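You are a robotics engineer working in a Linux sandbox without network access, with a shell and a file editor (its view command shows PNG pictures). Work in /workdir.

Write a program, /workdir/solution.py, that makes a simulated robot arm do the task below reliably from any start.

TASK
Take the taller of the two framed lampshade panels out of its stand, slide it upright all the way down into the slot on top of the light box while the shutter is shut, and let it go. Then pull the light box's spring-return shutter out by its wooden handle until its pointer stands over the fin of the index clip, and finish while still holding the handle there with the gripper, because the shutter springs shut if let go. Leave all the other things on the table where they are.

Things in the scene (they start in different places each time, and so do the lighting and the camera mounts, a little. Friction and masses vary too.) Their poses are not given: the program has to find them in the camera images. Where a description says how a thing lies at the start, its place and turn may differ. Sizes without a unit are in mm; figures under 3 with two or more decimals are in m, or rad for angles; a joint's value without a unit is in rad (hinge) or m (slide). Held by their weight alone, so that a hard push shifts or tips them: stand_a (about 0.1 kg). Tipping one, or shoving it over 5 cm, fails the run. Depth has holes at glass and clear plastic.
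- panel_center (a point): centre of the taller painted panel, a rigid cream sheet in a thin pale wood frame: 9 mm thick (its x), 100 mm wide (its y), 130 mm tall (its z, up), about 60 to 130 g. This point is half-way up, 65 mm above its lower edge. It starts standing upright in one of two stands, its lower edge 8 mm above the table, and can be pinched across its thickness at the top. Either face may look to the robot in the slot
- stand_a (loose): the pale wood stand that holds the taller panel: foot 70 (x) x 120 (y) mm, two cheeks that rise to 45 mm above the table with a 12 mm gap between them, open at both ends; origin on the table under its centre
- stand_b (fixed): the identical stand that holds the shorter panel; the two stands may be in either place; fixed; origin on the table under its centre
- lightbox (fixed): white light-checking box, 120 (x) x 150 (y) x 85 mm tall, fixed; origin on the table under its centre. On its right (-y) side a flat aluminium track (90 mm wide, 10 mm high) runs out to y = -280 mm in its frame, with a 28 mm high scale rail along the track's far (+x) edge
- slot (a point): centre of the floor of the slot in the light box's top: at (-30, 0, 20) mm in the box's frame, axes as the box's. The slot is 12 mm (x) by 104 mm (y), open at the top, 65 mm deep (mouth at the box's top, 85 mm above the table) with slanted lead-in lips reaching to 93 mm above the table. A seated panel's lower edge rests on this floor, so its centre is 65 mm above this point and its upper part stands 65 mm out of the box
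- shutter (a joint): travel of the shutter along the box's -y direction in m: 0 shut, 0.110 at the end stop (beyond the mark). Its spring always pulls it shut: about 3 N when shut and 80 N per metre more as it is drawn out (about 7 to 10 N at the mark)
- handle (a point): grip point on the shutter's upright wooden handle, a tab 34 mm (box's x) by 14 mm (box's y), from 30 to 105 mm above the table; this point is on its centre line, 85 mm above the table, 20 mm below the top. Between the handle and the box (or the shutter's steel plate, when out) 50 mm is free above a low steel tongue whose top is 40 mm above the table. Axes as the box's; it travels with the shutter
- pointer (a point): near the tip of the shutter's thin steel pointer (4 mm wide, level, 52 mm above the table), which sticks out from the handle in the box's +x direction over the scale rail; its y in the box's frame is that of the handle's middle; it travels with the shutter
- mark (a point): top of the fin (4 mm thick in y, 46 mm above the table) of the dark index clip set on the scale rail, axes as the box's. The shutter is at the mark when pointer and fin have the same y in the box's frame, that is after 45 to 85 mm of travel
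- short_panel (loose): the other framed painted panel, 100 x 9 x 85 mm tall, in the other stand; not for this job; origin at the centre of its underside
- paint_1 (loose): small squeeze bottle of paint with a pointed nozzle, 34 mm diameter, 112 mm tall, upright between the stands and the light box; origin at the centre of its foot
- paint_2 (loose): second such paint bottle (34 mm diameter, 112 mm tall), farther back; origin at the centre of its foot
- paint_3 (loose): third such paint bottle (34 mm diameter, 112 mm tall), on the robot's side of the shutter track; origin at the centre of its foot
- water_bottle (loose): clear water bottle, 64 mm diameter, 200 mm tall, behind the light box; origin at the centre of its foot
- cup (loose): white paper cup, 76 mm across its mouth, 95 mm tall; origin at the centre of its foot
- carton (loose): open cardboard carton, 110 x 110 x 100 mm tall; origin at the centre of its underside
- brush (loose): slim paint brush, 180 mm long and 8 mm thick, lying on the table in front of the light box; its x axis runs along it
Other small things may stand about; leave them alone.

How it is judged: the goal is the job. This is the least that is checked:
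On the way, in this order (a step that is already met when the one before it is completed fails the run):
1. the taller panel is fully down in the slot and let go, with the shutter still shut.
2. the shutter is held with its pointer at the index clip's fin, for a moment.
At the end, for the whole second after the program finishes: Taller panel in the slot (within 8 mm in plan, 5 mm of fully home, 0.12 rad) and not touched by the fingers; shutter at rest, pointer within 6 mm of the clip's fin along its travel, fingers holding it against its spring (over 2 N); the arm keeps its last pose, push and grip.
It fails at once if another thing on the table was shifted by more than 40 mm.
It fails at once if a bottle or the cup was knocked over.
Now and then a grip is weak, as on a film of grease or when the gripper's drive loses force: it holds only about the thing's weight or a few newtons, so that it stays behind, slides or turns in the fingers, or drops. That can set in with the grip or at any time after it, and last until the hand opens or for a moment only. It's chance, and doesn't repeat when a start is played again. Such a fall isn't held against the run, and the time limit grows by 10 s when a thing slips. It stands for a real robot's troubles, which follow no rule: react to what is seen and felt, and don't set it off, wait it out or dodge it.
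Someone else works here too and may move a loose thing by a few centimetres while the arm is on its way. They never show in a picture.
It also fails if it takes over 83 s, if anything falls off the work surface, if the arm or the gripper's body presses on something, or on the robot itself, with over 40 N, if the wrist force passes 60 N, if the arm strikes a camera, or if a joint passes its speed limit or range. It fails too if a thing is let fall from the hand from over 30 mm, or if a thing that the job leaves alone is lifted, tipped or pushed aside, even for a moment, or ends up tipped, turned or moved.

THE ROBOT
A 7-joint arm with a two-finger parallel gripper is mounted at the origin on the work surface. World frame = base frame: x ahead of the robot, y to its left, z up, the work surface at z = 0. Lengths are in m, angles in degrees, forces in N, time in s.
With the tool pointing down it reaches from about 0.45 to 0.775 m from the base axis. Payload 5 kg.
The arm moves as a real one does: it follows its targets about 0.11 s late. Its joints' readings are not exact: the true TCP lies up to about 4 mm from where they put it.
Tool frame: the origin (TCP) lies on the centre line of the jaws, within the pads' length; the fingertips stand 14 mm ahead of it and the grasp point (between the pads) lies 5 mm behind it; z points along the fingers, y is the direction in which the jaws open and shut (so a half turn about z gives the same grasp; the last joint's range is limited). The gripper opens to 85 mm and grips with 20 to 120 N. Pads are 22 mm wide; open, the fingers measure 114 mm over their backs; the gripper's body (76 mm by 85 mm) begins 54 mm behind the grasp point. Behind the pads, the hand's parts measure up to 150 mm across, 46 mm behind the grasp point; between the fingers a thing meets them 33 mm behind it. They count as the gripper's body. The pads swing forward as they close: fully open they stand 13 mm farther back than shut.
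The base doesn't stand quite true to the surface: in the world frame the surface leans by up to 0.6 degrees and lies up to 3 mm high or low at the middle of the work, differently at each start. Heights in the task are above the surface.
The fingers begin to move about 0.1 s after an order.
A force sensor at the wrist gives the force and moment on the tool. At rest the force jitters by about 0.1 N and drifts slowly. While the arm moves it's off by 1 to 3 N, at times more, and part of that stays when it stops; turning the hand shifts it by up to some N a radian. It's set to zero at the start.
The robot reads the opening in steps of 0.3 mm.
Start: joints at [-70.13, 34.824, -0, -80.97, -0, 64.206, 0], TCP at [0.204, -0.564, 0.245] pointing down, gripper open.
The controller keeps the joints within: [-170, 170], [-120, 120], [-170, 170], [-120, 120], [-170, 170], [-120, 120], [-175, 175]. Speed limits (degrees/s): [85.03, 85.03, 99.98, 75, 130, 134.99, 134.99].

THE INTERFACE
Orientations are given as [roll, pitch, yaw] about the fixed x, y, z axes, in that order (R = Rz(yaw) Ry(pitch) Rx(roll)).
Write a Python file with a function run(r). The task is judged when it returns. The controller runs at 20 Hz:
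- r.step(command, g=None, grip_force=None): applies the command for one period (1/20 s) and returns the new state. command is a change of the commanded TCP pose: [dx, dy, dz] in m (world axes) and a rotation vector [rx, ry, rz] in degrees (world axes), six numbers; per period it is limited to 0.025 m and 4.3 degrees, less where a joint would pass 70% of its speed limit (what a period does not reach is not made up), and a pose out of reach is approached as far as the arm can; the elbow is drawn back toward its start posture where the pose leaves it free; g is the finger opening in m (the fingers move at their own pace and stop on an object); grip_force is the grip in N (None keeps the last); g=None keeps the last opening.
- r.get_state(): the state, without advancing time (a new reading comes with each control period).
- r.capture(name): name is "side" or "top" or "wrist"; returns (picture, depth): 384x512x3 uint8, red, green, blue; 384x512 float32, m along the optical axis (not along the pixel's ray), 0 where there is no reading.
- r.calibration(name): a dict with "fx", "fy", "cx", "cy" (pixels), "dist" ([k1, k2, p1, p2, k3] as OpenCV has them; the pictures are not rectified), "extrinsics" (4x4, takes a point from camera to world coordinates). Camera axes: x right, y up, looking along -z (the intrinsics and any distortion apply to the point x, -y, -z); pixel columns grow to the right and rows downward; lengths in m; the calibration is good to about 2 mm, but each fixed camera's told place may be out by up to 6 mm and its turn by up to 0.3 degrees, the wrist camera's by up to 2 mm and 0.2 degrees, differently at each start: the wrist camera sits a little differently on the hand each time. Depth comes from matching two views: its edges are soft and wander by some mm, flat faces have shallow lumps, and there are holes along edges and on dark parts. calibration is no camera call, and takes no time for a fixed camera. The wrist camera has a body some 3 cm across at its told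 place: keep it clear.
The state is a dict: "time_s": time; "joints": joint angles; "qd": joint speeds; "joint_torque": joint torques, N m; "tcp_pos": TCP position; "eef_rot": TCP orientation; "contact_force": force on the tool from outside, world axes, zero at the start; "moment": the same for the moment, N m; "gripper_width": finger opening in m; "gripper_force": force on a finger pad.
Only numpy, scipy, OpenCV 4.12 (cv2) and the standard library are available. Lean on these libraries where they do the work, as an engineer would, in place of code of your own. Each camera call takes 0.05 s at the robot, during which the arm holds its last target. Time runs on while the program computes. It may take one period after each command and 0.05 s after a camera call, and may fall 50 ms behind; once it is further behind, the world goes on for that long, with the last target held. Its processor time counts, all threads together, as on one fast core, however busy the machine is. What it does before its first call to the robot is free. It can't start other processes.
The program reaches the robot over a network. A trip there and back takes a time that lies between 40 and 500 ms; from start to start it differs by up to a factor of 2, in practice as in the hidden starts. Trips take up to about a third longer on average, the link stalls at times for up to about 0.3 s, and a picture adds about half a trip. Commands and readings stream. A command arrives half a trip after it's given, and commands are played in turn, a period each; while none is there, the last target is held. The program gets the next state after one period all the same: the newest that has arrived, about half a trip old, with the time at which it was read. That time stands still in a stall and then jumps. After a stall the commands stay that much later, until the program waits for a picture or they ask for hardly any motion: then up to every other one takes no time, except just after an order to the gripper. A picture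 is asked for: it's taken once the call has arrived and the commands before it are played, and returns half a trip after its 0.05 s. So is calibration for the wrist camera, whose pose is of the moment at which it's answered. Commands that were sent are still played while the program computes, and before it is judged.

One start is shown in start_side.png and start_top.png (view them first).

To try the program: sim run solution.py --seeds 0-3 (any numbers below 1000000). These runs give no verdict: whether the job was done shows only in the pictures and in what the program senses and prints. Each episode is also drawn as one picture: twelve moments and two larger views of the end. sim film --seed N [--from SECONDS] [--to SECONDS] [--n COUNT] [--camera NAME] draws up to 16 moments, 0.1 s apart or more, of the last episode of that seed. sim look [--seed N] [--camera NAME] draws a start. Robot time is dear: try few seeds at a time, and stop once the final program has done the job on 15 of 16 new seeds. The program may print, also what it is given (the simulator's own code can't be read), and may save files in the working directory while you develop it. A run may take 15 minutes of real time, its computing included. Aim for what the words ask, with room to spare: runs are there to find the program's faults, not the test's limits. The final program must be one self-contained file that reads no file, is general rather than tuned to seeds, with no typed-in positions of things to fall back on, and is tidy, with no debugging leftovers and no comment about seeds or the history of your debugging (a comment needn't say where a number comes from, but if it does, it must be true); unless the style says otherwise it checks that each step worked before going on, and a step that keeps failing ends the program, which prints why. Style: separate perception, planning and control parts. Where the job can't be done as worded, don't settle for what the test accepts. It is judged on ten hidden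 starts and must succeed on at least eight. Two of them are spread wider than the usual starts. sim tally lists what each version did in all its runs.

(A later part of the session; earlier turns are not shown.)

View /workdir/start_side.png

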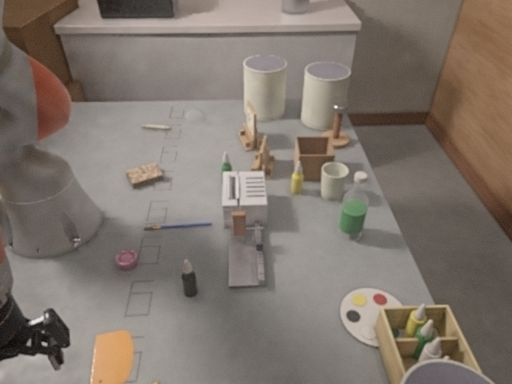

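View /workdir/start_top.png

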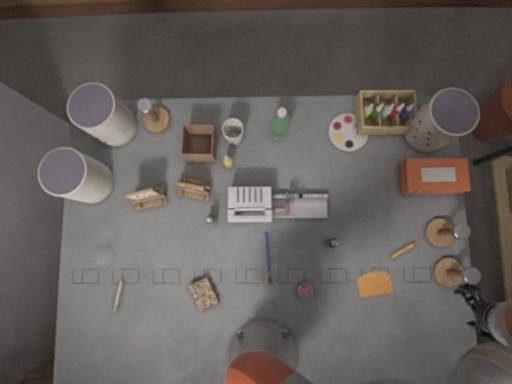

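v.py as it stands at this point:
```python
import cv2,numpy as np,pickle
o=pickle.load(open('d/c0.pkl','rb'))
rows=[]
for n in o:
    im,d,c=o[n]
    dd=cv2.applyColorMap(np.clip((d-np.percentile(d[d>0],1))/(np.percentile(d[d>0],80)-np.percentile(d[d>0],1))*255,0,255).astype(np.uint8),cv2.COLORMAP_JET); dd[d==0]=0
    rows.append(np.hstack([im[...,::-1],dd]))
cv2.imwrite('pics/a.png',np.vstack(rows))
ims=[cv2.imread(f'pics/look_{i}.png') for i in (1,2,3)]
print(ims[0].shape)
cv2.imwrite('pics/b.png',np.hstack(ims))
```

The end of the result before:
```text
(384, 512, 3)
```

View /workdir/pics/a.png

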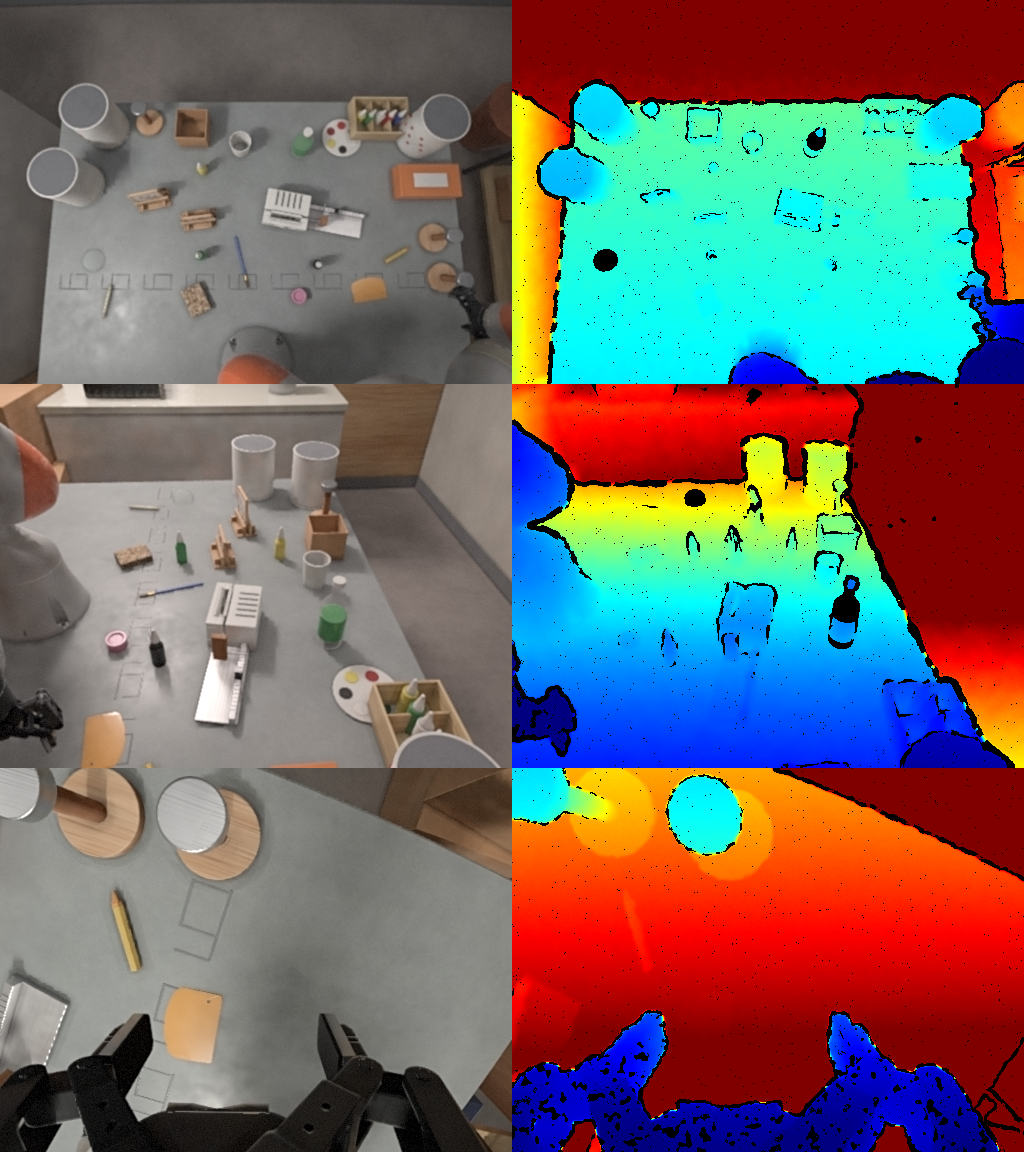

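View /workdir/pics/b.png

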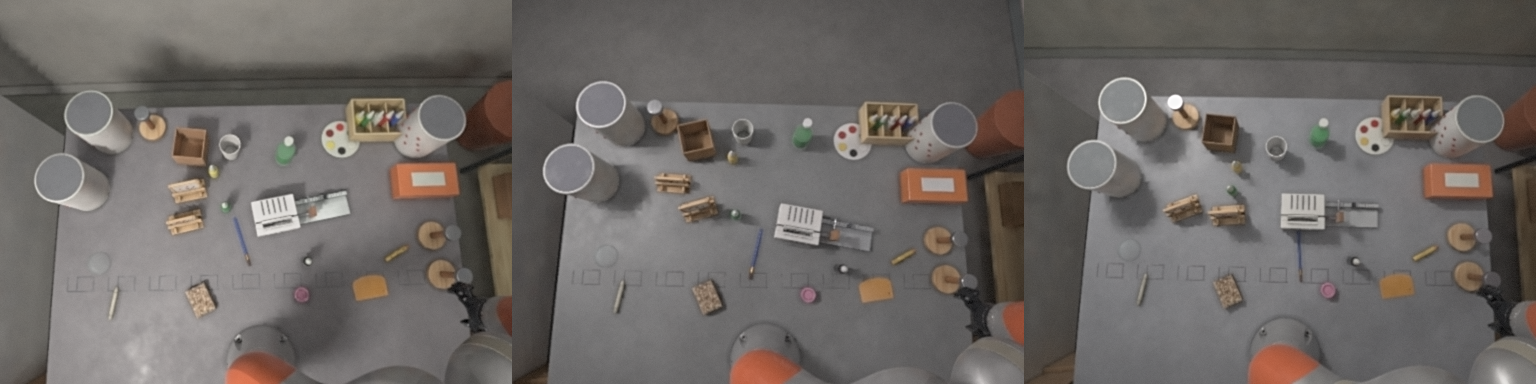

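```bash
cd /workdir; cat > u.py <<'E'
import cv2,numpy as np,pickle
def cloud(d,c):
    K=np.array([[c['fx'],0,c['cx']],[0,c['fy'],c['cy']],[0,0,1]])
    u,v=np.meshgrid(np.arange(512),np.arange(384))
    n=cv2.undistortPoints(np.stack([u,v],-1).reshape(-1,1,2).astype(np.float64),K,c['dist']).reshape(384,512,2)
    p=np.stack([n[...,0]*d,-n[...,1]*d,-d],-1)
    E=c['extrinsics']; P=p@E[:3,:3].T+E[:3,3]; P[d==0]=np.nan
    return P
def hcol(z,lo=0,hi=.15):
    o=cv2.applyColorMap(np.clip(np.nan_to_num((z-lo)/(hi-lo))*255,0,255).astype(np.uint8),cv2.COLORMAP_TURBO); o[np.isnan(z)]=0
    return o
E
cat > v.py <<'E'
from u import *
o=pickle.load(open('d/c0.pkl','rb'))
rows=[]
for n,(a,b) in (('top',(110,150)),('side',(150,90))):
    im,d,c=o[n]; P=cloud(d,c)
    h=130 if n=='top' else 260; w=270 if n=='top' else 180
    f=3
    x=np.hstack([im[b:b+h,a:a+w,::-1],hcol(P[b:b+h,a:a+w,2],-.01)])
    cv2.imwrite(f'pics/{n}.png',cv2.resize(x,None,fx=f,fy=f,interpolation=cv2.INTER_NEAREST))
P=cloud(*o['top'][1:])
for u,v in [(285,207),(150,195),(198,216),(320,215),(85,108),(55,175),(435,118),(430,180),(455,235),(470,275),(250,200)]: print(u,v,P[v,u].round(3))
E
python3 v.py
```

View /workdir/pics/top.png

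View /workdir/pics/side.png

```text
285 207 [ 0.527 -0.1    0.087]
150 195 [0.575 0.368 0.071]
198 216 [0.499 0.196 0.084]
320 215 [ 0.507 -0.234  0.012]
85 108 [0.841 0.554 0.205]
55 175 [0.616 0.628 0.209]
435 118 [ 0.8   -0.587  0.196]
430 180 [ 0.621 -0.618  0.07 ]
455 235 [ 0.423 -0.639  0.147]
470 275 [nan nan nan]
250 200 [0.565 0.019 0.008]
```

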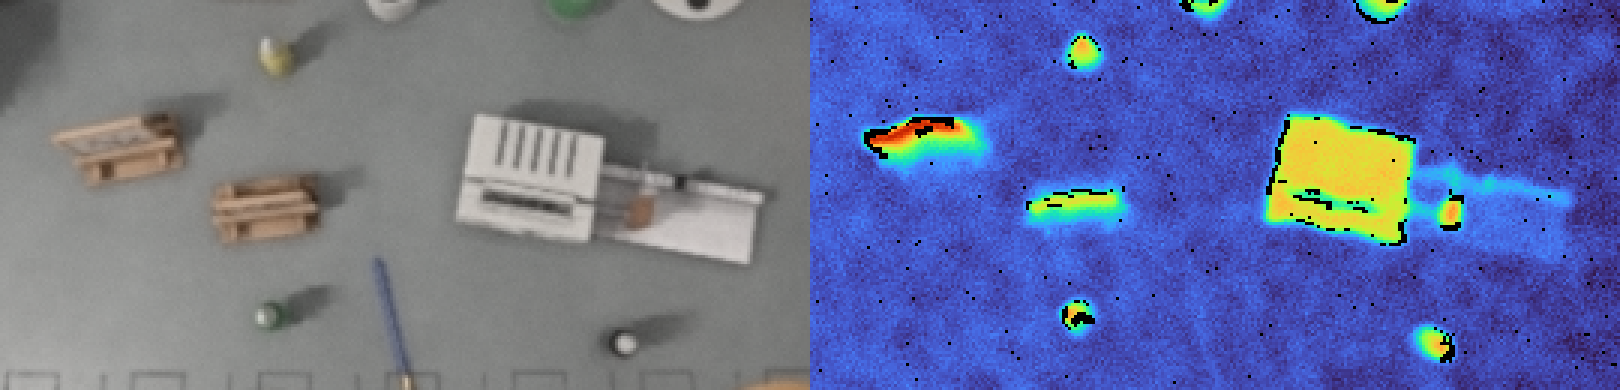

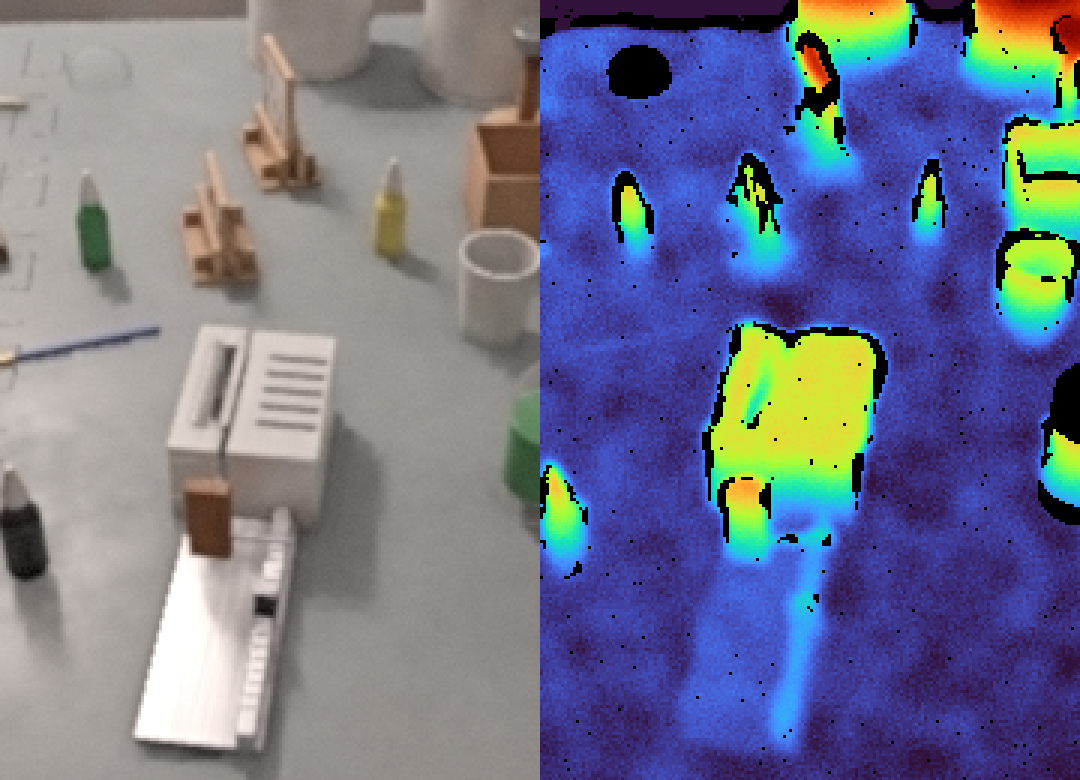

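```bash
cd /workdir; cat > ex.py <<'E'
import numpy as np, pickle, cv2
from scipy.spatial.transform import Rotation as Rot
def down(yaw): return Rot.from_euler('xyz',[180,0,yaw],degrees=True)
class Arm:
    def __init__(s,r):
        s.r=r; s.s=r.get_state(); s.p=s.s['tcp_pos'].copy(); s.R=Rot.from_euler('xyz',s.s['eef_rot'],degrees=True); s.log=[]
    def step(s,p,R,g=None):
        s.s=s.r.step(np.r_[p-s.p,(R*s.R.inv()).as_rotvec(degrees=True)],g); s.p=np.array(p); s.R=R; s.log.append((s.p,s.s))
    def move(s,p,R,v=.3,w=50,g=None):
        p=np.array(p); p0,R0=s.p,s.R; rv=(R*R0.inv()).as_rotvec(degrees=True)
        n=int(max(np.linalg.norm(p-p0)/v,np.linalg.norm(rv)/w,.25)*1.5*20)
        for i in range(1,n+1):
            t=i/n; a=t*t*(3-2*t); s.step(p0+a*(p-p0),Rot.from_rotvec(a*rv,degrees=True)*R0,g)
        for i in range(14): s.step(s.p,s.R)
def run(r):
    a=Arm(r); out=[]
    def snap():
        t0=r.get_state()['time_s']
        im,d=r.capture('wrist'); s=r.get_state(); c=r.calibration('wrist'); out.append((im,d,c,s))
        T=np.eye(4); T[:3,:3]=Rot.from_euler('xyz',s['eef_rot'],degrees=True).as_matrix(); T[:3,3]=s['tcp_pos']
        H=np.linalg.inv(T)@c['extrinsics']
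        print(t0,s['time_s'],r.get_state()['time_s'],'err',((s['tcp_pos']-a.p)*1e3).round(2),s['eef_rot'].round(2),'H',(H[:3,3]*1e3).round(2),Rot.from_matrix(H[:3,:3]).as_euler('xyz',degrees=True).round(2),'F',s['contact_force'].round(1),s['joints'].round(0),s['gripper_width'])
    snap()
    a.move([.3,-.5,.32],down(-60))
    a.move([.50,-.22,.24],down(-12)); snap()
    a.move([.50,-.22,.15],down(-12),g=.04); snap()
    a.move([.50,-.1,.28],down(-102),g=.085); snap()
    a.move([.50,-.1,.20],down(-102)); snap()
    a.move([.51,-.1,.20],down(-12)); snap()
    a.move([.50,.0,.28],down(-12))
    a.move([.58,.35,.26],down(-78)); snap()
    a.move([.58,.35,.19],down(-78)); snap()
    a.move([.58,.35,.22],down(12)); snap()
    pickle.dump((out,a.log),open('/workdir/d/ex.pkl','wb'))
E
sim run ex.py --seeds 0
cat > v.py <<'E'
from u import *
o,log=pickle.load(open('d/ex.pkl','rb'))
t=[np.hstack([im[...,::-1],hcol(cloud(d,c)[...,2],-.01)]) for im,d,c,s in o[1:]]
cv2.imwrite('pics/a.png',np.vstack([np.hstack(t[0:2]),np.hstack(t[2:4])]))
cv2.imwrite('pics/b.png',np.vstack([np.hstack(t[4:6]),np.hstack(t[6:8])]))
E
python3 v.py
```

View /workdir/pics/a.png

View /workdir/pics/b.png

```text
seed 0: ran (25.31 s)
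  peaks (forces smoothed over 0.04 s; joint_speed as a share of its limit): {'wrist_N': 3.57, 'joint_speed': 0.53}
  printed:
    0.0 0.15 0.2583 err [-0.04  0.04 -0.03] [180.     0.   -70.13] H [  77.75   13.97 -129.41] [ 1.6245e+02 -1.0000e-02  8.9930e+01] F [ 0.   0.1 -0. ] [-70.  35.   0. -81.  -0.  64.   0.] 0.08552599999999999
    4.0583 4.2833 4.375 err [-0.03  0.   -0.02] [ 1.8e+02  1.0e-02 -1.2e+01] H [  77.75   13.94 -129.39] [ 1.6244e+02 -1.0000e-02  8.9920e+01] F [-2.5 -0.7 -0.2] [-31.  29.  10. -92.  -6.  60.  -7.] 0.08552599999999999
    5.525 5.7333 5.8333 err [-0.01  0.05 -0.01] [ 1.800e+02  1.000e-02 -1.199e+01] H [  77.73   14.01 -129.38] [ 1.6245e+02 -1.0000e-02  8.9930e+01] F [-2.4 -0.8  0.2] [-28.  36.   6. -96.  -5.  49.  -8.] 0.039893
    9.175 9.3917 9.525 err [-0.    0.01  0.01] [-1.80e+02  1.00e-02 -1.02e+02] H [  77.74   13.99 -129.36] [162.44  -0.    89.93] F [ 1.2 -0.5 -0.1] [ -6.  22.  -7. -96.   3.  63.  88.] 0.084952
    10.6333 10.8333 10.9333 err [-0.06 -0.02 -0.02] [ 180.    0. -102.] H [  77.71   13.96 -129.39] [ 1.6244e+02 -1.0000e-02  8.9920e+01] F [ 1.3 -0.6  0. ] [  -8.   28.   -5. -100.    3.   52.   88.] 0.084952
    14.2833 14.4833 14.5917 err [-0.02  0.03 -0.02] [180.   0. -12.] H [  77.74   13.98 -129.38] [ 1.6244e+02 -1.0000e-02  8.9930e+01] F [-2.4 -0.7 -0. ] [-18.  29.   9. -99.  -5.  53.   5.] 0.084952
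    18.5333 18.7833 18.8833 err [-0.01  0.03  0.  ] [-180.    0.  -78.] H [  77.77   13.98 -129.36] [ 1.6244e+02 -1.0000e-02  8.9930e+01] F [0.4 0.  0. ] [ 32.  44.  -2. -62.   1.  73. 108.] 0.084952
    19.9333 20.1333 20.2417 err [-0.01  0.03 -0.01] [-1.800e+02  1.000e-02 -7.799e+01] H [  77.77   13.99 -129.38] [ 1.6245e+02 -1.0000e-02  8.9930e+01] F [0.4 0.1 0.2] [ 32.  48.  -1. -66.   1.  66. 109.] 0.084952
    23.6417 23.8083 23.9583 err [-0.03  0.03  0.01] [180.   0.  12.] H [  77.74   13.96 -129.36] [ 1.6244e+02 -1.0000e-02  8.9920e+01] F [-3.  -1.7 -0. ] [ 27.  47.   9. -65.  -7.  69.  23.] 0.084952
seed 0 drawn, picture: /workdir/pics/film_2_0.png
1 run
```

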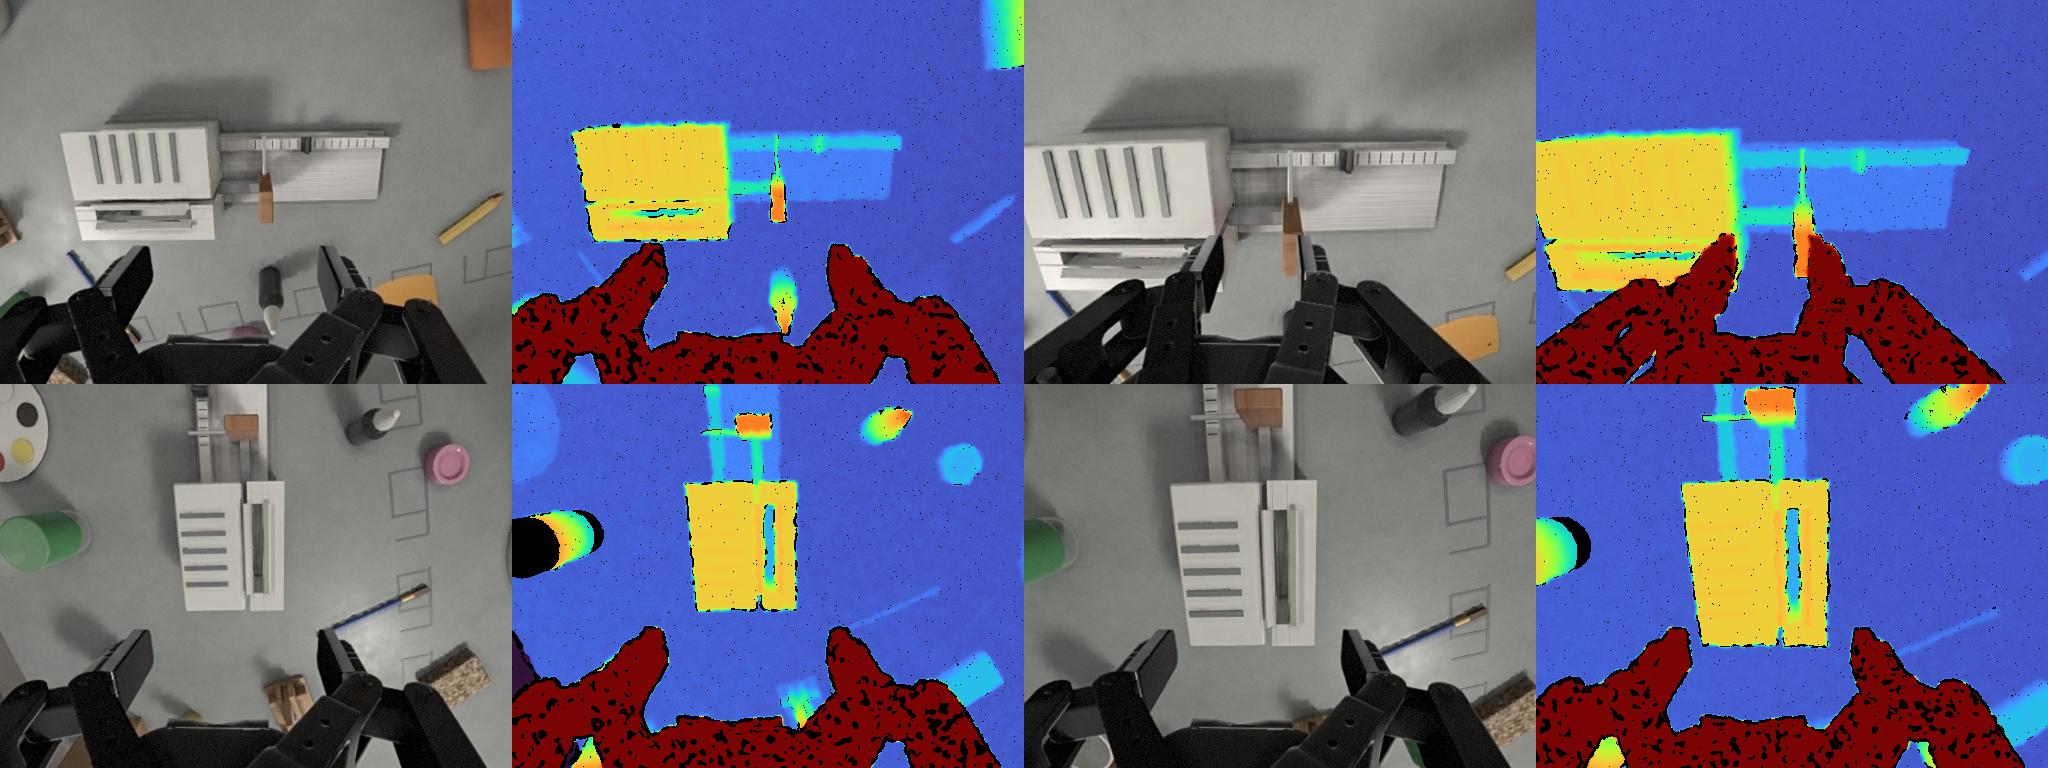

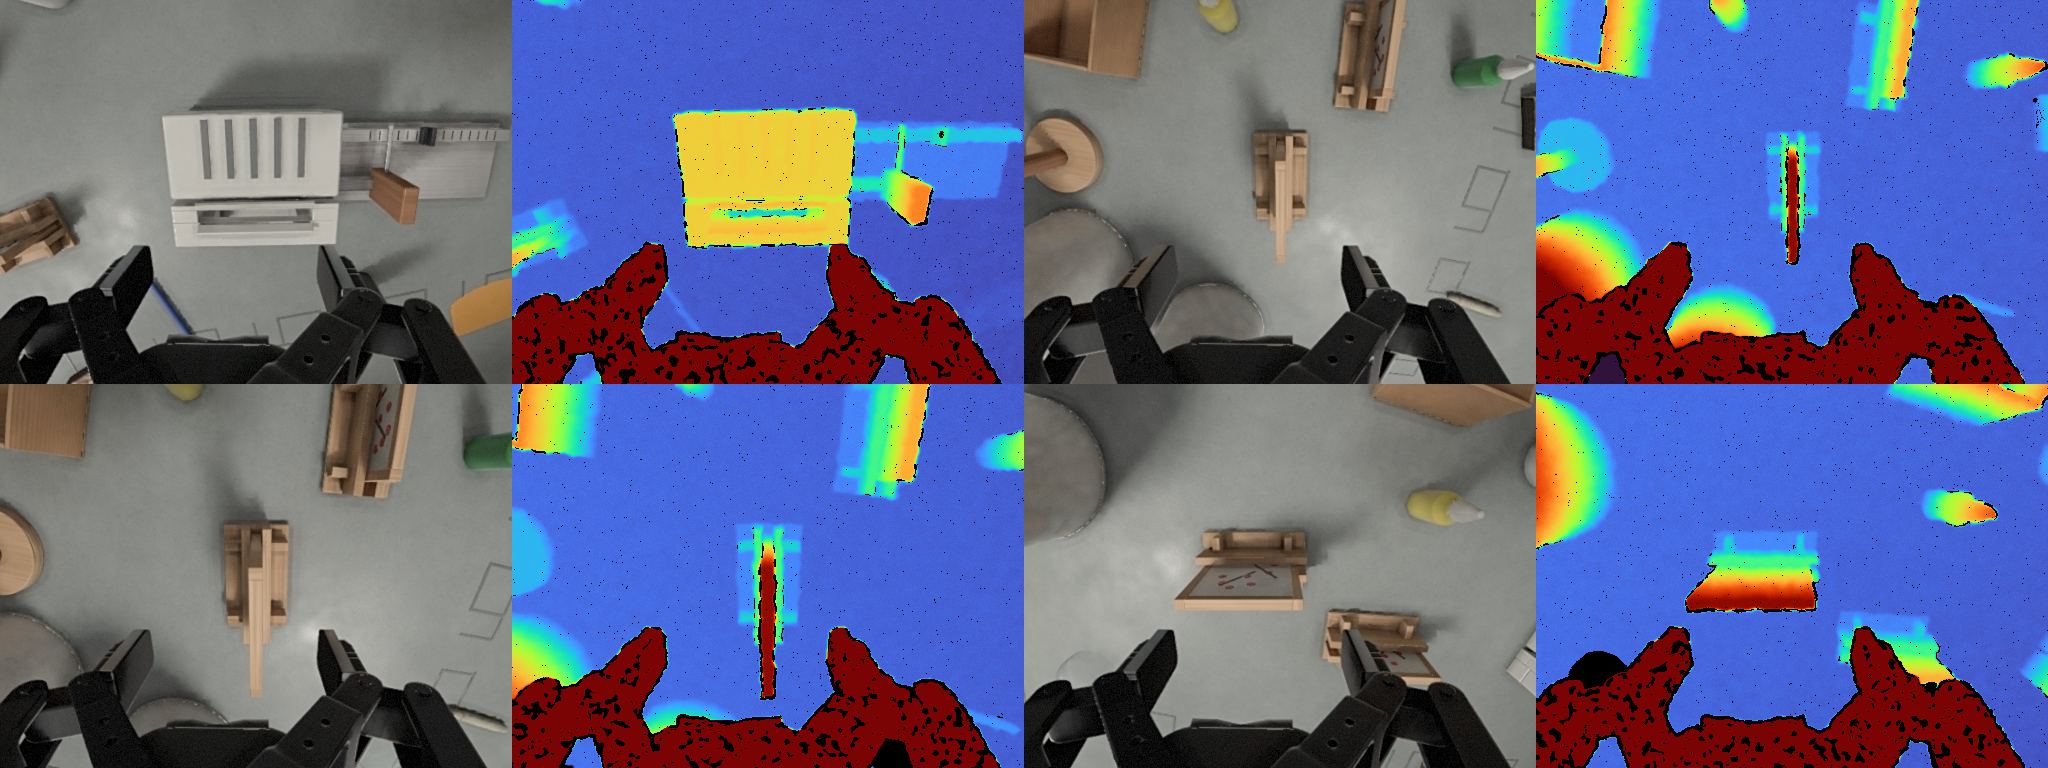

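```bash
cd /workdir; cat > v.py <<'E'
from u import *
o,log=pickle.load(open('d/ex.pkl','rb'))
def plane(P):
    Q=P[::4,::4].reshape(-1,3); Q=Q[np.isfinite(Q[:,0])]; Q=Q[abs(Q[:,2])<.02]; c=np.array([0,0,np.median(Q[:,2])])
    for t in (.008,.004,.002,.002):
        A=np.c_[Q[:,:2],np.ones(len(Q))]; m=abs(A@c-Q[:,2])<t; c=np.linalg.lstsq(A[m],Q[m,2],rcond=None)[0]
    return c,(A@c-Q[:,2])[m].std()
ts=[]
for i,(im,d,c,s) in enumerate(o):
    P=cloud(d,c); pl,sd=plane(P); print(i,np.degrees(pl[:2]).round(2),(pl@[.5,-.1,1]*1e3).round(1),sd)
    if i in(1,3,4,5):
        h=P[...,2]-P[...,0]*pl[0]-P[...,1]*pl[1]-pl[2]
        m=(abs(h-.085)<.006)&(np.hypot(P[...,0]-.52,P[...,1]+.1)<.11)
        m=cv2.morphologyEx(m.astype(np.uint8),cv2.MORPH_OPEN,np.ones((3,3)))>0
        rc=cv2.minAreaRect((P[m][:,:2]*1e3).astype(np.float32)); print('  ',rc,np.median(h[m]))
    if i in (2,4,5,7): ts.append(im)
cv2.imwrite('pics/a.png',np.vstack([cv2.resize(o[4][0][80:280,130:330,::-1],None,fx=4,fy=4,interpolation=cv2.INTER_CUBIC)[:, :],]))
cv2.imwrite('pics/b.png',np.vstack([cv2.resize(o[5][0][100:260,150:500,::-1],None,fx=4,fy=4,interpolation=cv2.INTER_CUBIC),cv2.resize(o[2][0][120:280,100:450,::-1],None,fx=4,fy=4,interpolation=cv2.INTER_CUBIC)]))
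T=np.array([s['time_s'] for p,s in log]); print(np.unique(np.diff(T).round(3),return_counts=True))
for p,s in log[20:75:2]: print(s['time_s'],((s['tcp_pos']-p)*1e3).round(1),s['contact_force'].round(1),abs(s['qd']).max().round(1))
E
python3 v.py
```

View /workdir/pics/a.png

View /workdir/pics/b.png

```text
0 [0.07 0.2 ] 6.4 0.0008059555535784126
1 [0.09 0.31] 6.5 0.0007876744647195059
   ((515.3920288085938, -110.81473541259766), (151.11154174804688, 121.89947509765625), 78.3279037475586) 0.08459640998926402
2 [0.07 0.31] 6.2 0.0007432806354787979
3 [0.23 0.15] 6.8 0.000820934644462381
   ((516.7371826171875, -109.90750885009766), (148.09115600585938, 118.10618591308594), 78.85284423828125) 0.08465883248510134
4 [0.23 0.12] 6.4 0.0007624304909914395
   ((516.758056640625, -108.49588775634766), (150.2718048095703, 119.4301986694336), 78.87967681884766) 0.08465482328336192
5 [0.1  0.32] 6.3 0.0007678384602729972
   ((516.22216796875, -110.85450744628906), (149.26785278320312, 120.24879455566406), 79.12754821777344) 0.08457233949247916
6 [0.34 0.24] 7.4 0.0008076187754876165
7 [0.35 0.23] 7.1 0.0007430123842204597
8 [0.17 0.4 ] 6.0 0.0007758110635484892
(array([0.017, 0.033, 0.042, 0.05 , 0.058, 0.067, 0.083, 0.1  , 0.35 ,
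       0.358, 0.375, 0.4  , 0.408]), array([  1,   3,  64, 280,  63,   2,   1,   1,   2,   2,   1,   1,   1]))
1.3083 [-0.  0. -0.] [-0.5  0.1  0. ] 1.1
1.4083 [-0.  0.  0.] [-0.3  0.1 -0. ] 1.2
1.5083 [-0.  0.  0.] [-0.4  0.1 -0.1] 1.1
1.6083 [-0.  0. -0.] [-0.4  0.1 -0. ] 1.0
1.7083 [-1.9 -2.6  0.7] [-0.4  0.1  0. ] 1.0
1.8167 [ -7.2 -10.    2.9] [-0.7 -0.3 -0. ] 1.1
1.9083 [-14.1 -19.6   5.6] [-1.  -1.   0.2] 5.0
2.0083 [-20.5 -28.6   8.1] [-0.8 -1.1  0.3] 10.2
2.1083 [-25.8 -36.1  10.3] [-1.2 -0.5  0.5] 14.2
2.2083 [-30.2 -42.3  12. ] [-2.5 -0.8  0.3] 16.6
2.3 [-34.6 -48.7  13.9] [-1.3  0.5  1. ] 17.7
2.4083 [-35.9 -50.5  14.4] [-0.5 -0.4 -0.2] 18.2
2.5167 [-35.9 -50.7  14.4] [-2.2 -0.7 -0.4] 20.3
2.6083 [-37.7 -53.2  15.2] [-1.7 -0.6 -0.5] 21.8
2.7083 [-37.1 -52.3  14.9] [-1.8  0.7 -1. ] 22.8
2.8083 [-35.5 -50.1  14.3] [-1.2 -0.2 -0.5] 23.3
2.9083 [-33.  -46.5  13.2] [-1.2 -0.7 -0.4] 23.2
3.0083 [-29.4 -41.6  11.8] [-3.2 -1.6  0.2] 22.3
3.1083 [-24.9 -35.1  10. ] [-0.9  1.  -0.2] 20.7
3.2083 [-19.4 -27.2   7.8] [-2.2 -0.7 -0.1] 18.3
3.3083 [-12.9 -18.1   5.1] [-1.  -0.7 -0.4] 15.2
3.4083 [-5.9 -8.2  2.3] [-2.4 -0.1  0.1] 11.4
3.5083 [-1.5 -2.   0.6] [-1.5  0.5 -0.7] 6.8
3.6083 [-0.2 -0.2  0. ] [-2.3 -0.3 -0.5] 4.3
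3.7083 [-0.  0. -0.] [-2.5 -0.8 -0.2] 4.4
3.8167 [0. 0. 0.] [-2.4 -0.7 -0. ] 4.2
3.9083 [-0.  0. -0.] [-2.4 -0.7 -0.2] 4.0
4.0083 [-0.1 -0.  -0. ] [-2.4 -0.7 -0.2] 3.9
```

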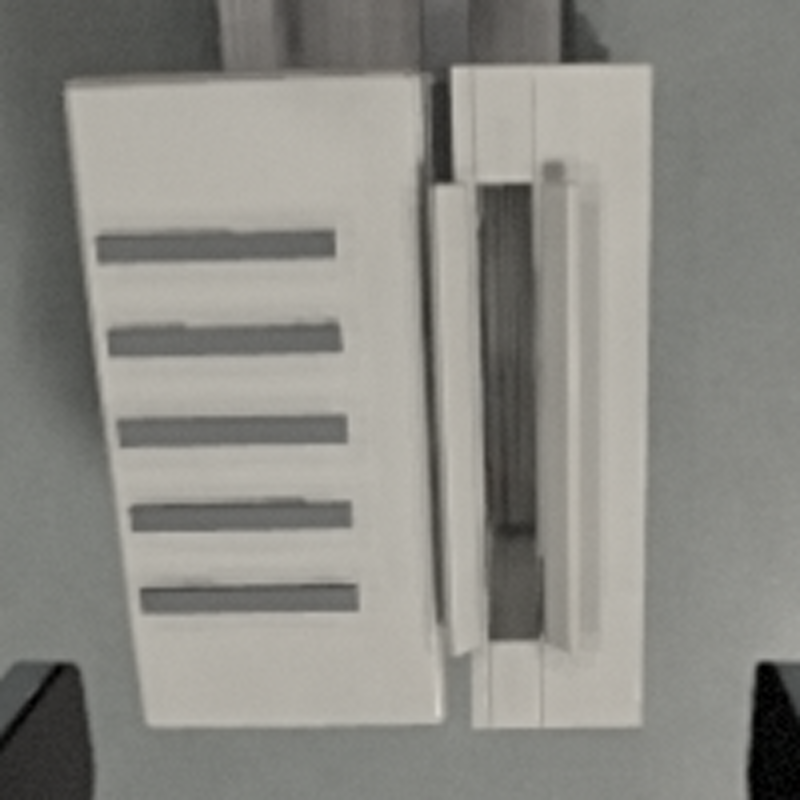

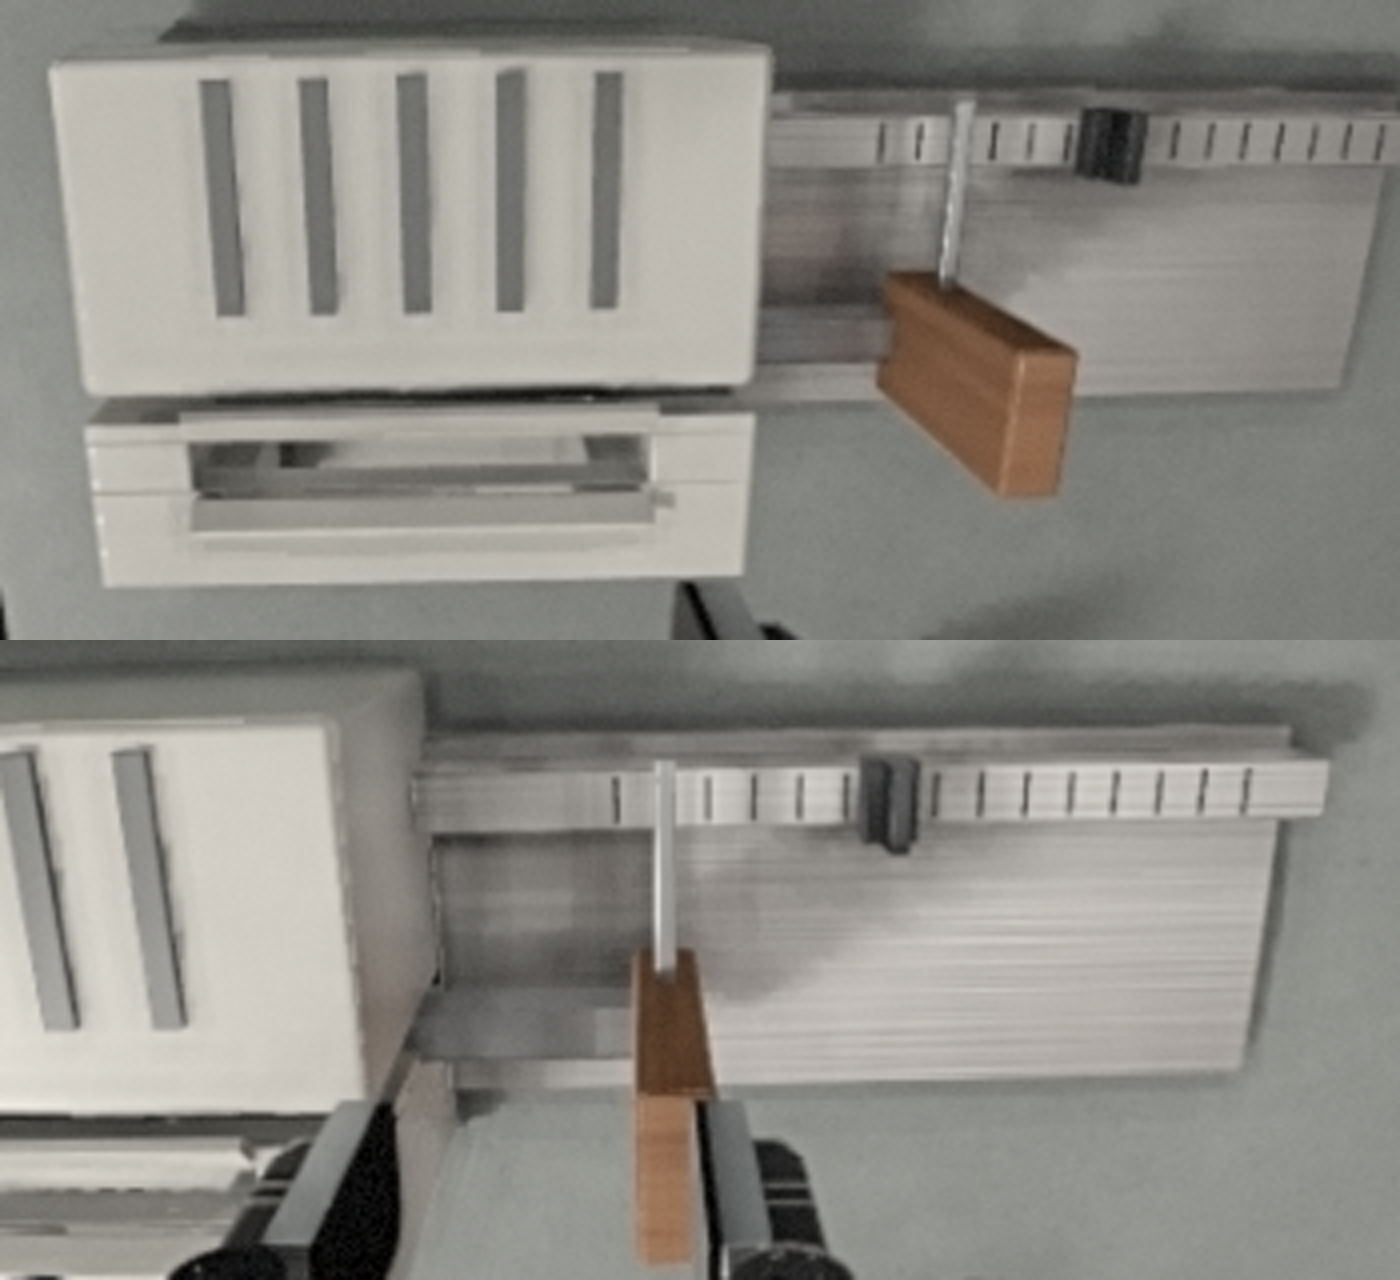

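```bash
cd /workdir; cat >> u.py <<'E'
def plane(P):
    Q=P[::4,::4].reshape(-1,3); Q=Q[np.isfinite(Q[:,0])]; Q=Q[abs(Q[:,2])<.02]; c=np.array([0,0,np.median(Q[:,2])])
    for t in (.008,.004,.002,.002):
        A=np.c_[Q[:,:2],np.ones(len(Q))]; m=abs(A@c-Q[:,2])<t; c=np.linalg.lstsq(A[m],Q[m,2],rcond=None)[0]
    return c
def proj(P,c):
    E=c['extrinsics']; q=(P-E[:3,3])@E[:3,:3]; x=q[...,0]/-q[...,2]; y=q[...,1]/q[...,2]; f=1+c['dist'][0]*(x*x+y*y)
    return (c['fx']*x*f+c['cx']).astype(np.float32),(c['fy']*y*f+c['cy']).astype(np.float32)
E
cat > v.py <<'E'
from u import *
o,log=pickle.load(open('d/ex.pkl','rb'))
def ortho(i,cx,cy,yaw,h,xs,ys):
    im,d,c,s=o[i]; pl=plane(cloud(d,c)); X,Y=np.meshgrid(xs,ys); a=np.radians(yaw)
    x=cx+np.cos(a)*X-np.sin(a)*Y; y=cy+np.sin(a)*X+np.cos(a)*Y; z=pl[0]*x+pl[1]*y+pl[2]+h
    return cv2.remap(im,*proj(np.stack([x,y,z],-1),c),cv2.INTER_CUBIC)
xs=np.arange(-70,70,.2)/1e3; ys=np.arange(-85,85,.2)/1e3
T=[]
for i,cx,cy in((4,.5168,-.1085),(5,.5162,-.1108)):
    t=ortho(i,cx,cy,-11.1,.085,xs,ys); T.append(t); g=t.mean(2)
    from scipy.signal import find_peaks
    def e(p,ax,name):
        gr=np.gradient(p); k,_=find_peaks(abs(gr),height=1.2,distance=5); print(i,name,[(round(ax[j]*1e3,1),int(gr[j])) for j in k])
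    for y in(-65,-36,0,36,65): e(g[abs(ys-y/1e3)<.002].mean(0),xs,f'y={y}')
    for x in(-52,-30,0,25): e(g[:,abs(xs-x/1e3)<.003].mean(1),ys,f'x={x}')
cv2.imwrite('pics/a.png',np.hstack(T)[...,::-1])
im,d,c,s=o[2]; P=cloud(d,c); pl=plane(P); h=P[...,2]-P[...,0]*pl[0]-P[...,1]*pl[1]-pl[2]
a=np.radians(-11.1); X=np.cos(a)*(P[...,0]-.5162)+np.sin(a)*(P[...,1]+.1108); Y=-np.sin(a)*(P[...,0]-.5162)+np.cos(a)*(P[...,1]+.1108)
for n,m in (('handle',(abs(h-.105)<.004)&(Y<-.1)&(abs(X)<.08)&(Y>-.16)),('rail',(abs(h-.028)<.002)&(Y<-.21)&(Y>-.27)&(abs(X)<.1)),('clip',(im.max(2)<90)&(Y<-.15)&(Y>-.25)&(X>0)&(X<.1)&(h>.031)&(h<.06)),('ptr',(abs(h-.052)<.004)&(X>0)&(Y<-.1)&(Y>-.15)),('track',(abs(h-.01)<.002)&(Y<-.21)&(Y>-.27)&(abs(X)<.1))):
    print(n,m.sum(),[(np.percentile(A[m],[2,50,98])*1e3).round(1) for A in(X,Y,h)])
E
python3 v.py
```

View /workdir/pics/a.png

```text
4 y=-65 [(np.float64(-59.6), 10), (np.float64(-36.6), -3), (np.float64(-35.6), 2), (np.float64(-24.6), -5), (np.float64(-23.6), 4), (np.float64(-21.4), 1), (np.float64(-19.6), -25), (np.float64(-18.0), 1), (np.float64(-15.8), 12), (np.float64(-13.8), 12), (np.float64(-11.8), 1), (np.float64(58.0), -10)]
4 y=-36 [(np.float64(-59.8), 8), (np.float64(-50.8), -1), (np.float64(-49.6), -3), (np.float64(-44.8), 3), (np.float64(-42.6), -7), (np.float64(-37.8), -2), (np.float64(-35.8), -9), (np.float64(-34.4), 1), (np.float64(-33.4), 1), (np.float64(-31.8), 1), (np.float64(-28.8), -2), (np.float64(-27.8), 2), (np.float64(-25.8), -4), (np.float64(-24.4), 14), (np.float64(-22.0), 3), (np.float64(-17.4), 1), (np.float64(-16.2), -6), (np.float64(-14.4), -13), (np.float64(-12.0), 13), (np.float64(-11.0), 4), (np.float64(55.6), 1), (np.float64(58.0), -11)]
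4 y=0 [(np.float64(-59.8), 9), (np.float64(-58.2), -1), (np.float64(-51.2), -1), (np.float64(-49.6), -3), (np.float64(-45.2), 3), (np.float64(-42.8), -6), (np.float64(-37.2), -3), (np.float64(-36.0), -9), (np.float64(-34.0), 1), (np.float64(-32.4), -3), (np.float64(-31.4), 2), (np.float64(-29.8), -2), (np.float64(-28.0), 2), (np.float64(-25.6), -3), (np.float64(-24.4), 16), (np.float64(-22.0), 3), (np.float64(-15.6), -8), (np.float64(-14.6), -10), (np.float64(-12.2), 13), (np.float64(-11.2), 4), (np.float64(-8.2), 1), (np.float64(5.0), -11), (np.float64(55.2), 9), (np.float64(57.8), -9)]
4 y=36 [(np.float64(-60.0), 8), (np.float64(-49.8), -2), (np.float64(-45.2), 3), (np.float64(-42.8), -5), (np.float64(-37.6), -9), (np.float64(-36.2), 2), (np.float64(-24.2), 7), (np.float64(-22.4), 3), (np.float64(-17.6), 2), (np.float64(-16.2), -8), (np.float64(-15.0), -10), (np.float64(-12.6), 12), (np.float64(-10.4), 2), (np.float64(4.6), -6), (np.float64(5.6), -4), (np.float64(54.8), 7), (np.float64(57.6), -6)]
4 y=65 [(np.float64(-60.0), 7), (np.float64(-58.4), -1), (np.float64(-37.2), -4), (np.float64(-36.0), 5), (np.float64(-35.0), -1), (np.float64(-25.0), -4), (np.float64(-24.0), 6), (np.float64(-22.8), -2), (np.float64(-20.2), -7), (np.float64(-14.0), 5), (np.float64(-13.0), 8), (np.float64(-11.6), -5), (np.float64(57.6), -6)]
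4 x=-52 [(np.float64(-79.2), -2), (np.float64(-77.0), 1), (np.float64(-75.6), 13), (np.float64(71.8), -1), (np.float64(73.0), -7)]
4 x=-30 [(np.float64(-75.8), 14), (np.float64(-74.4), -1), (np.float64(-54.4), 3), (np.float64(-52.8), -18), (np.float64(-51.0), 1), (np.float64(20.8), -2), (np.float64(24.6), 2), (np.float64(25.6), 1), (np.float64(50.2), 11), (np.float64(52.0), -1), (np.float64(71.6), 1), (np.float64(73.0), -8)]
4 x=0 [(np.float64(-75.6), 2), (np.float64(-74.2), 9), (np.float64(71.8), -6)]
4 x=25 [(np.float64(-75.6), 5), (np.float64(-73.8), 8), (np.float64(-44.2), -8), (np.float64(-37.8), 10), (np.float64(-36.4), -1), (np.float64(-24.2), -8), (np.float64(-18.0), 9), (np.float64(-4.6), -11), (np.float64(-2.6), 2), (np.float64(2.0), 10), (np.float64(3.2), 2), (np.float64(14.2), -7), (np.float64(15.4), -8), (np.float64(16.8), 4), (np.float64(22.0), 9), (np.float64(30.6), -1), (np.float64(35.2), -11), (np.float64(37.2), 3), (np.float64(42.0), 10), (np.float64(71.8), -6)]
5 y=-65 [(np.float64(-67.8), 1), (np.float64(-65.4), 2), (np.float64(-64.2), 2), (np.float64(-62.0), 2), (np.float64(-61.0), 4), (np.float64(-60.0), 5), (np.float64(-58.8), 10), (np.float64(-35.4), -3), (np.float64(-34.2), 3), (np.float64(-23.8), -1), (np.float64(-22.2), 1), (np.float64(-21.2), 1), (np.float64(-18.6), -11), (np.float64(-14.2), -6), (np.float64(-11.8), 18), (np.float64(58.8), -6), (np.float64(60.4), -2), (np.float64(61.4), -5)]
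5 y=-36 [(np.float64(-58.6), 8), (np.float64(-57.4), 1), (np.float64(-52.0), -2), (np.float64(-46.8), 2), (np.float64(-44.6), -6), (np.float64(-38.0), -2), (np.float64(-37.0), -6), (np.float64(-34.8), 2), (np.float64(-33.6), -1), (np.float64(-30.0), 5), (np.float64(-27.4), -1), (np.float64(-26.4), -1), (np.float64(-25.4), -1), (np.float64(-22.8), 6), (np.float64(-17.8), -4), (np.float64(-15.8), -10), (np.float64(-13.8), -12), (np.float64(-11.4), 18), (np.float64(-9.6), 3), (np.float64(5.8), -2), (np.float64(55.8), 3), (np.float64(58.4), -6), (np.float64(60.6), -6), (np.float64(62.4), -3), (np.float64(66.0), 1), (np.float64(67.0), 1)]
5 y=0 [(np.float64(-58.6), 7), (np.float64(-51.4), -2), (np.float64(-47.2), 1), (np.float64(-46.2), 2), (np.float64(-44.8), -6), (np.float64(-38.4), -1), (np.float64(-37.4), -3), (np.float64(-34.0), -2), (np.float64(-29.6), 6), (np.float64(-24.0), 1), (np.float64(-22.8), 1), (np.float64(-21.4), -2), (np.float64(-17.6), -5), (np.float64(-15.6), -9), (np.float64(-14.2), -7), (np.float64(-11.8), 14), (np.float64(-10.8), 8), (np.float64(5.6), -10), (np.float64(54.2), -2), (np.float64(55.6), 9), (np.float64(57.2), 1), (np.float64(58.4), -5), (np.float64(60.4), -5), (np.float64(62.6), -6), (np.float64(65.6), 1)]
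5 y=36 [(np.float64(-58.8), 8), (np.float64(-50.4), -2), (np.float64(-47.8), 1), (np.float64(-46.6), 4), (np.float64(-45.0), -7), (np.float64(-44.0), -2), (np.float64(-37.4), -9), (np.float64(-34.6), 1), (np.float64(-29.2), -1), (np.float64(-28.0), -1), (np.float64(-25.0), -1), (np.float64(-23.2), 13), (np.float64(-18.0), -7), (np.float64(-15.8), -8), (np.float64(-14.8), -7), (np.float64(-13.0), 6), (np.float64(-12.0), 12), (np.float64(-10.4), 5), (np.float64(-9.2), 1), (np.float64(5.2), -3), (np.float64(55.4), 4), (np.float64(58.4), -2), (np.float64(60.0), -7), (np.float64(62.6), -7), (np.float64(65.8), 2)]
5 y=65 [(np.float64(-59.0), 5), (np.float64(-36.2), -5), (np.float64(-34.8), 3), (np.float64(-24.4), -2), (np.float64(-22.4), 2), (np.float64(-19.0), -10), (np.float64(-13.4), 2), (np.float64(-12.4), 10), (np.float64(-10.8), 1), (np.float64(57.8), -2), (np.float64(59.4), -7), (np.float64(60.6), 2), (np.float64(63.0), 1)]
5 x=-52 [(np.float64(-74.6), 6), (np.float64(72.4), 2), (np.float64(74.2), -7)]
5 x=-30 [(np.float64(-74.2), 7), (np.float64(-53.0), 4), (np.float64(-51.4), -10), (np.float64(-49.6), -3), (np.float64(-37.2), 3), (np.float64(22.6), -2), (np.float64(23.6), -1), (np.float64(31.4), 3), (np.float64(36.8), -2), (np.float64(49.2), -1), (np.float64(51.6), 13), (np.float64(72.2), 1), (np.float64(74.4), -7)]
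5 x=0 [(np.float64(-73.0), 9), (np.float64(73.6), -5)]
5 x=25 [(np.float64(-72.0), 7), (np.float64(-42.6), -8), (np.float64(-41.0), 1), (np.float64(-36.8), 10), (np.float64(-35.8), 1), (np.float64(-32.8), 1), (np.float64(-25.0), -2), (np.float64(-24.0), -3), (np.float64(-23.0), -6), (np.float64(-16.8), 11), (np.float64(-12.6), 1), (np.float64(-5.0), -2), (np.float64(-3.2), -7), (np.float64(1.4), -1), (np.float64(3.0), 11), (np.float64(15.0), -1), (np.float64(16.8), -9), (np.float64(22.8), 10), (np.float64(36.6), -14), (np.float64(37.8), 4), (np.float64(43.0), 10), (np.float64(44.4), -1), (np.float64(73.4), -7)]
handle 464 [array([-31.3, -12.5,   0.2]), array([-134.5, -128.4, -124.4]), array([101.4, 104.2, 107.2])]
rail 840 [array([28.5, 34.3, 40.1]), array([-268.6, -240. , -211.5]), array([26.2, 27.7, 29.1])]
clip 253 [array([24.4, 34.1, 41.8]), array([-183.4, -176.3, -172.5]), array([31.5, 37.8, 45.8])]
ptr 180 [array([ 0.5, 17.8, 44.6]), array([-132.9, -129.9, -126.9]), array([48.4, 51.6, 55.2])]
track 3877 [array([-41. ,  -6.3,  43.7]), array([-268.6, -239.8, -211. ]), array([ 8.4,  9.8, 11.4])]
```

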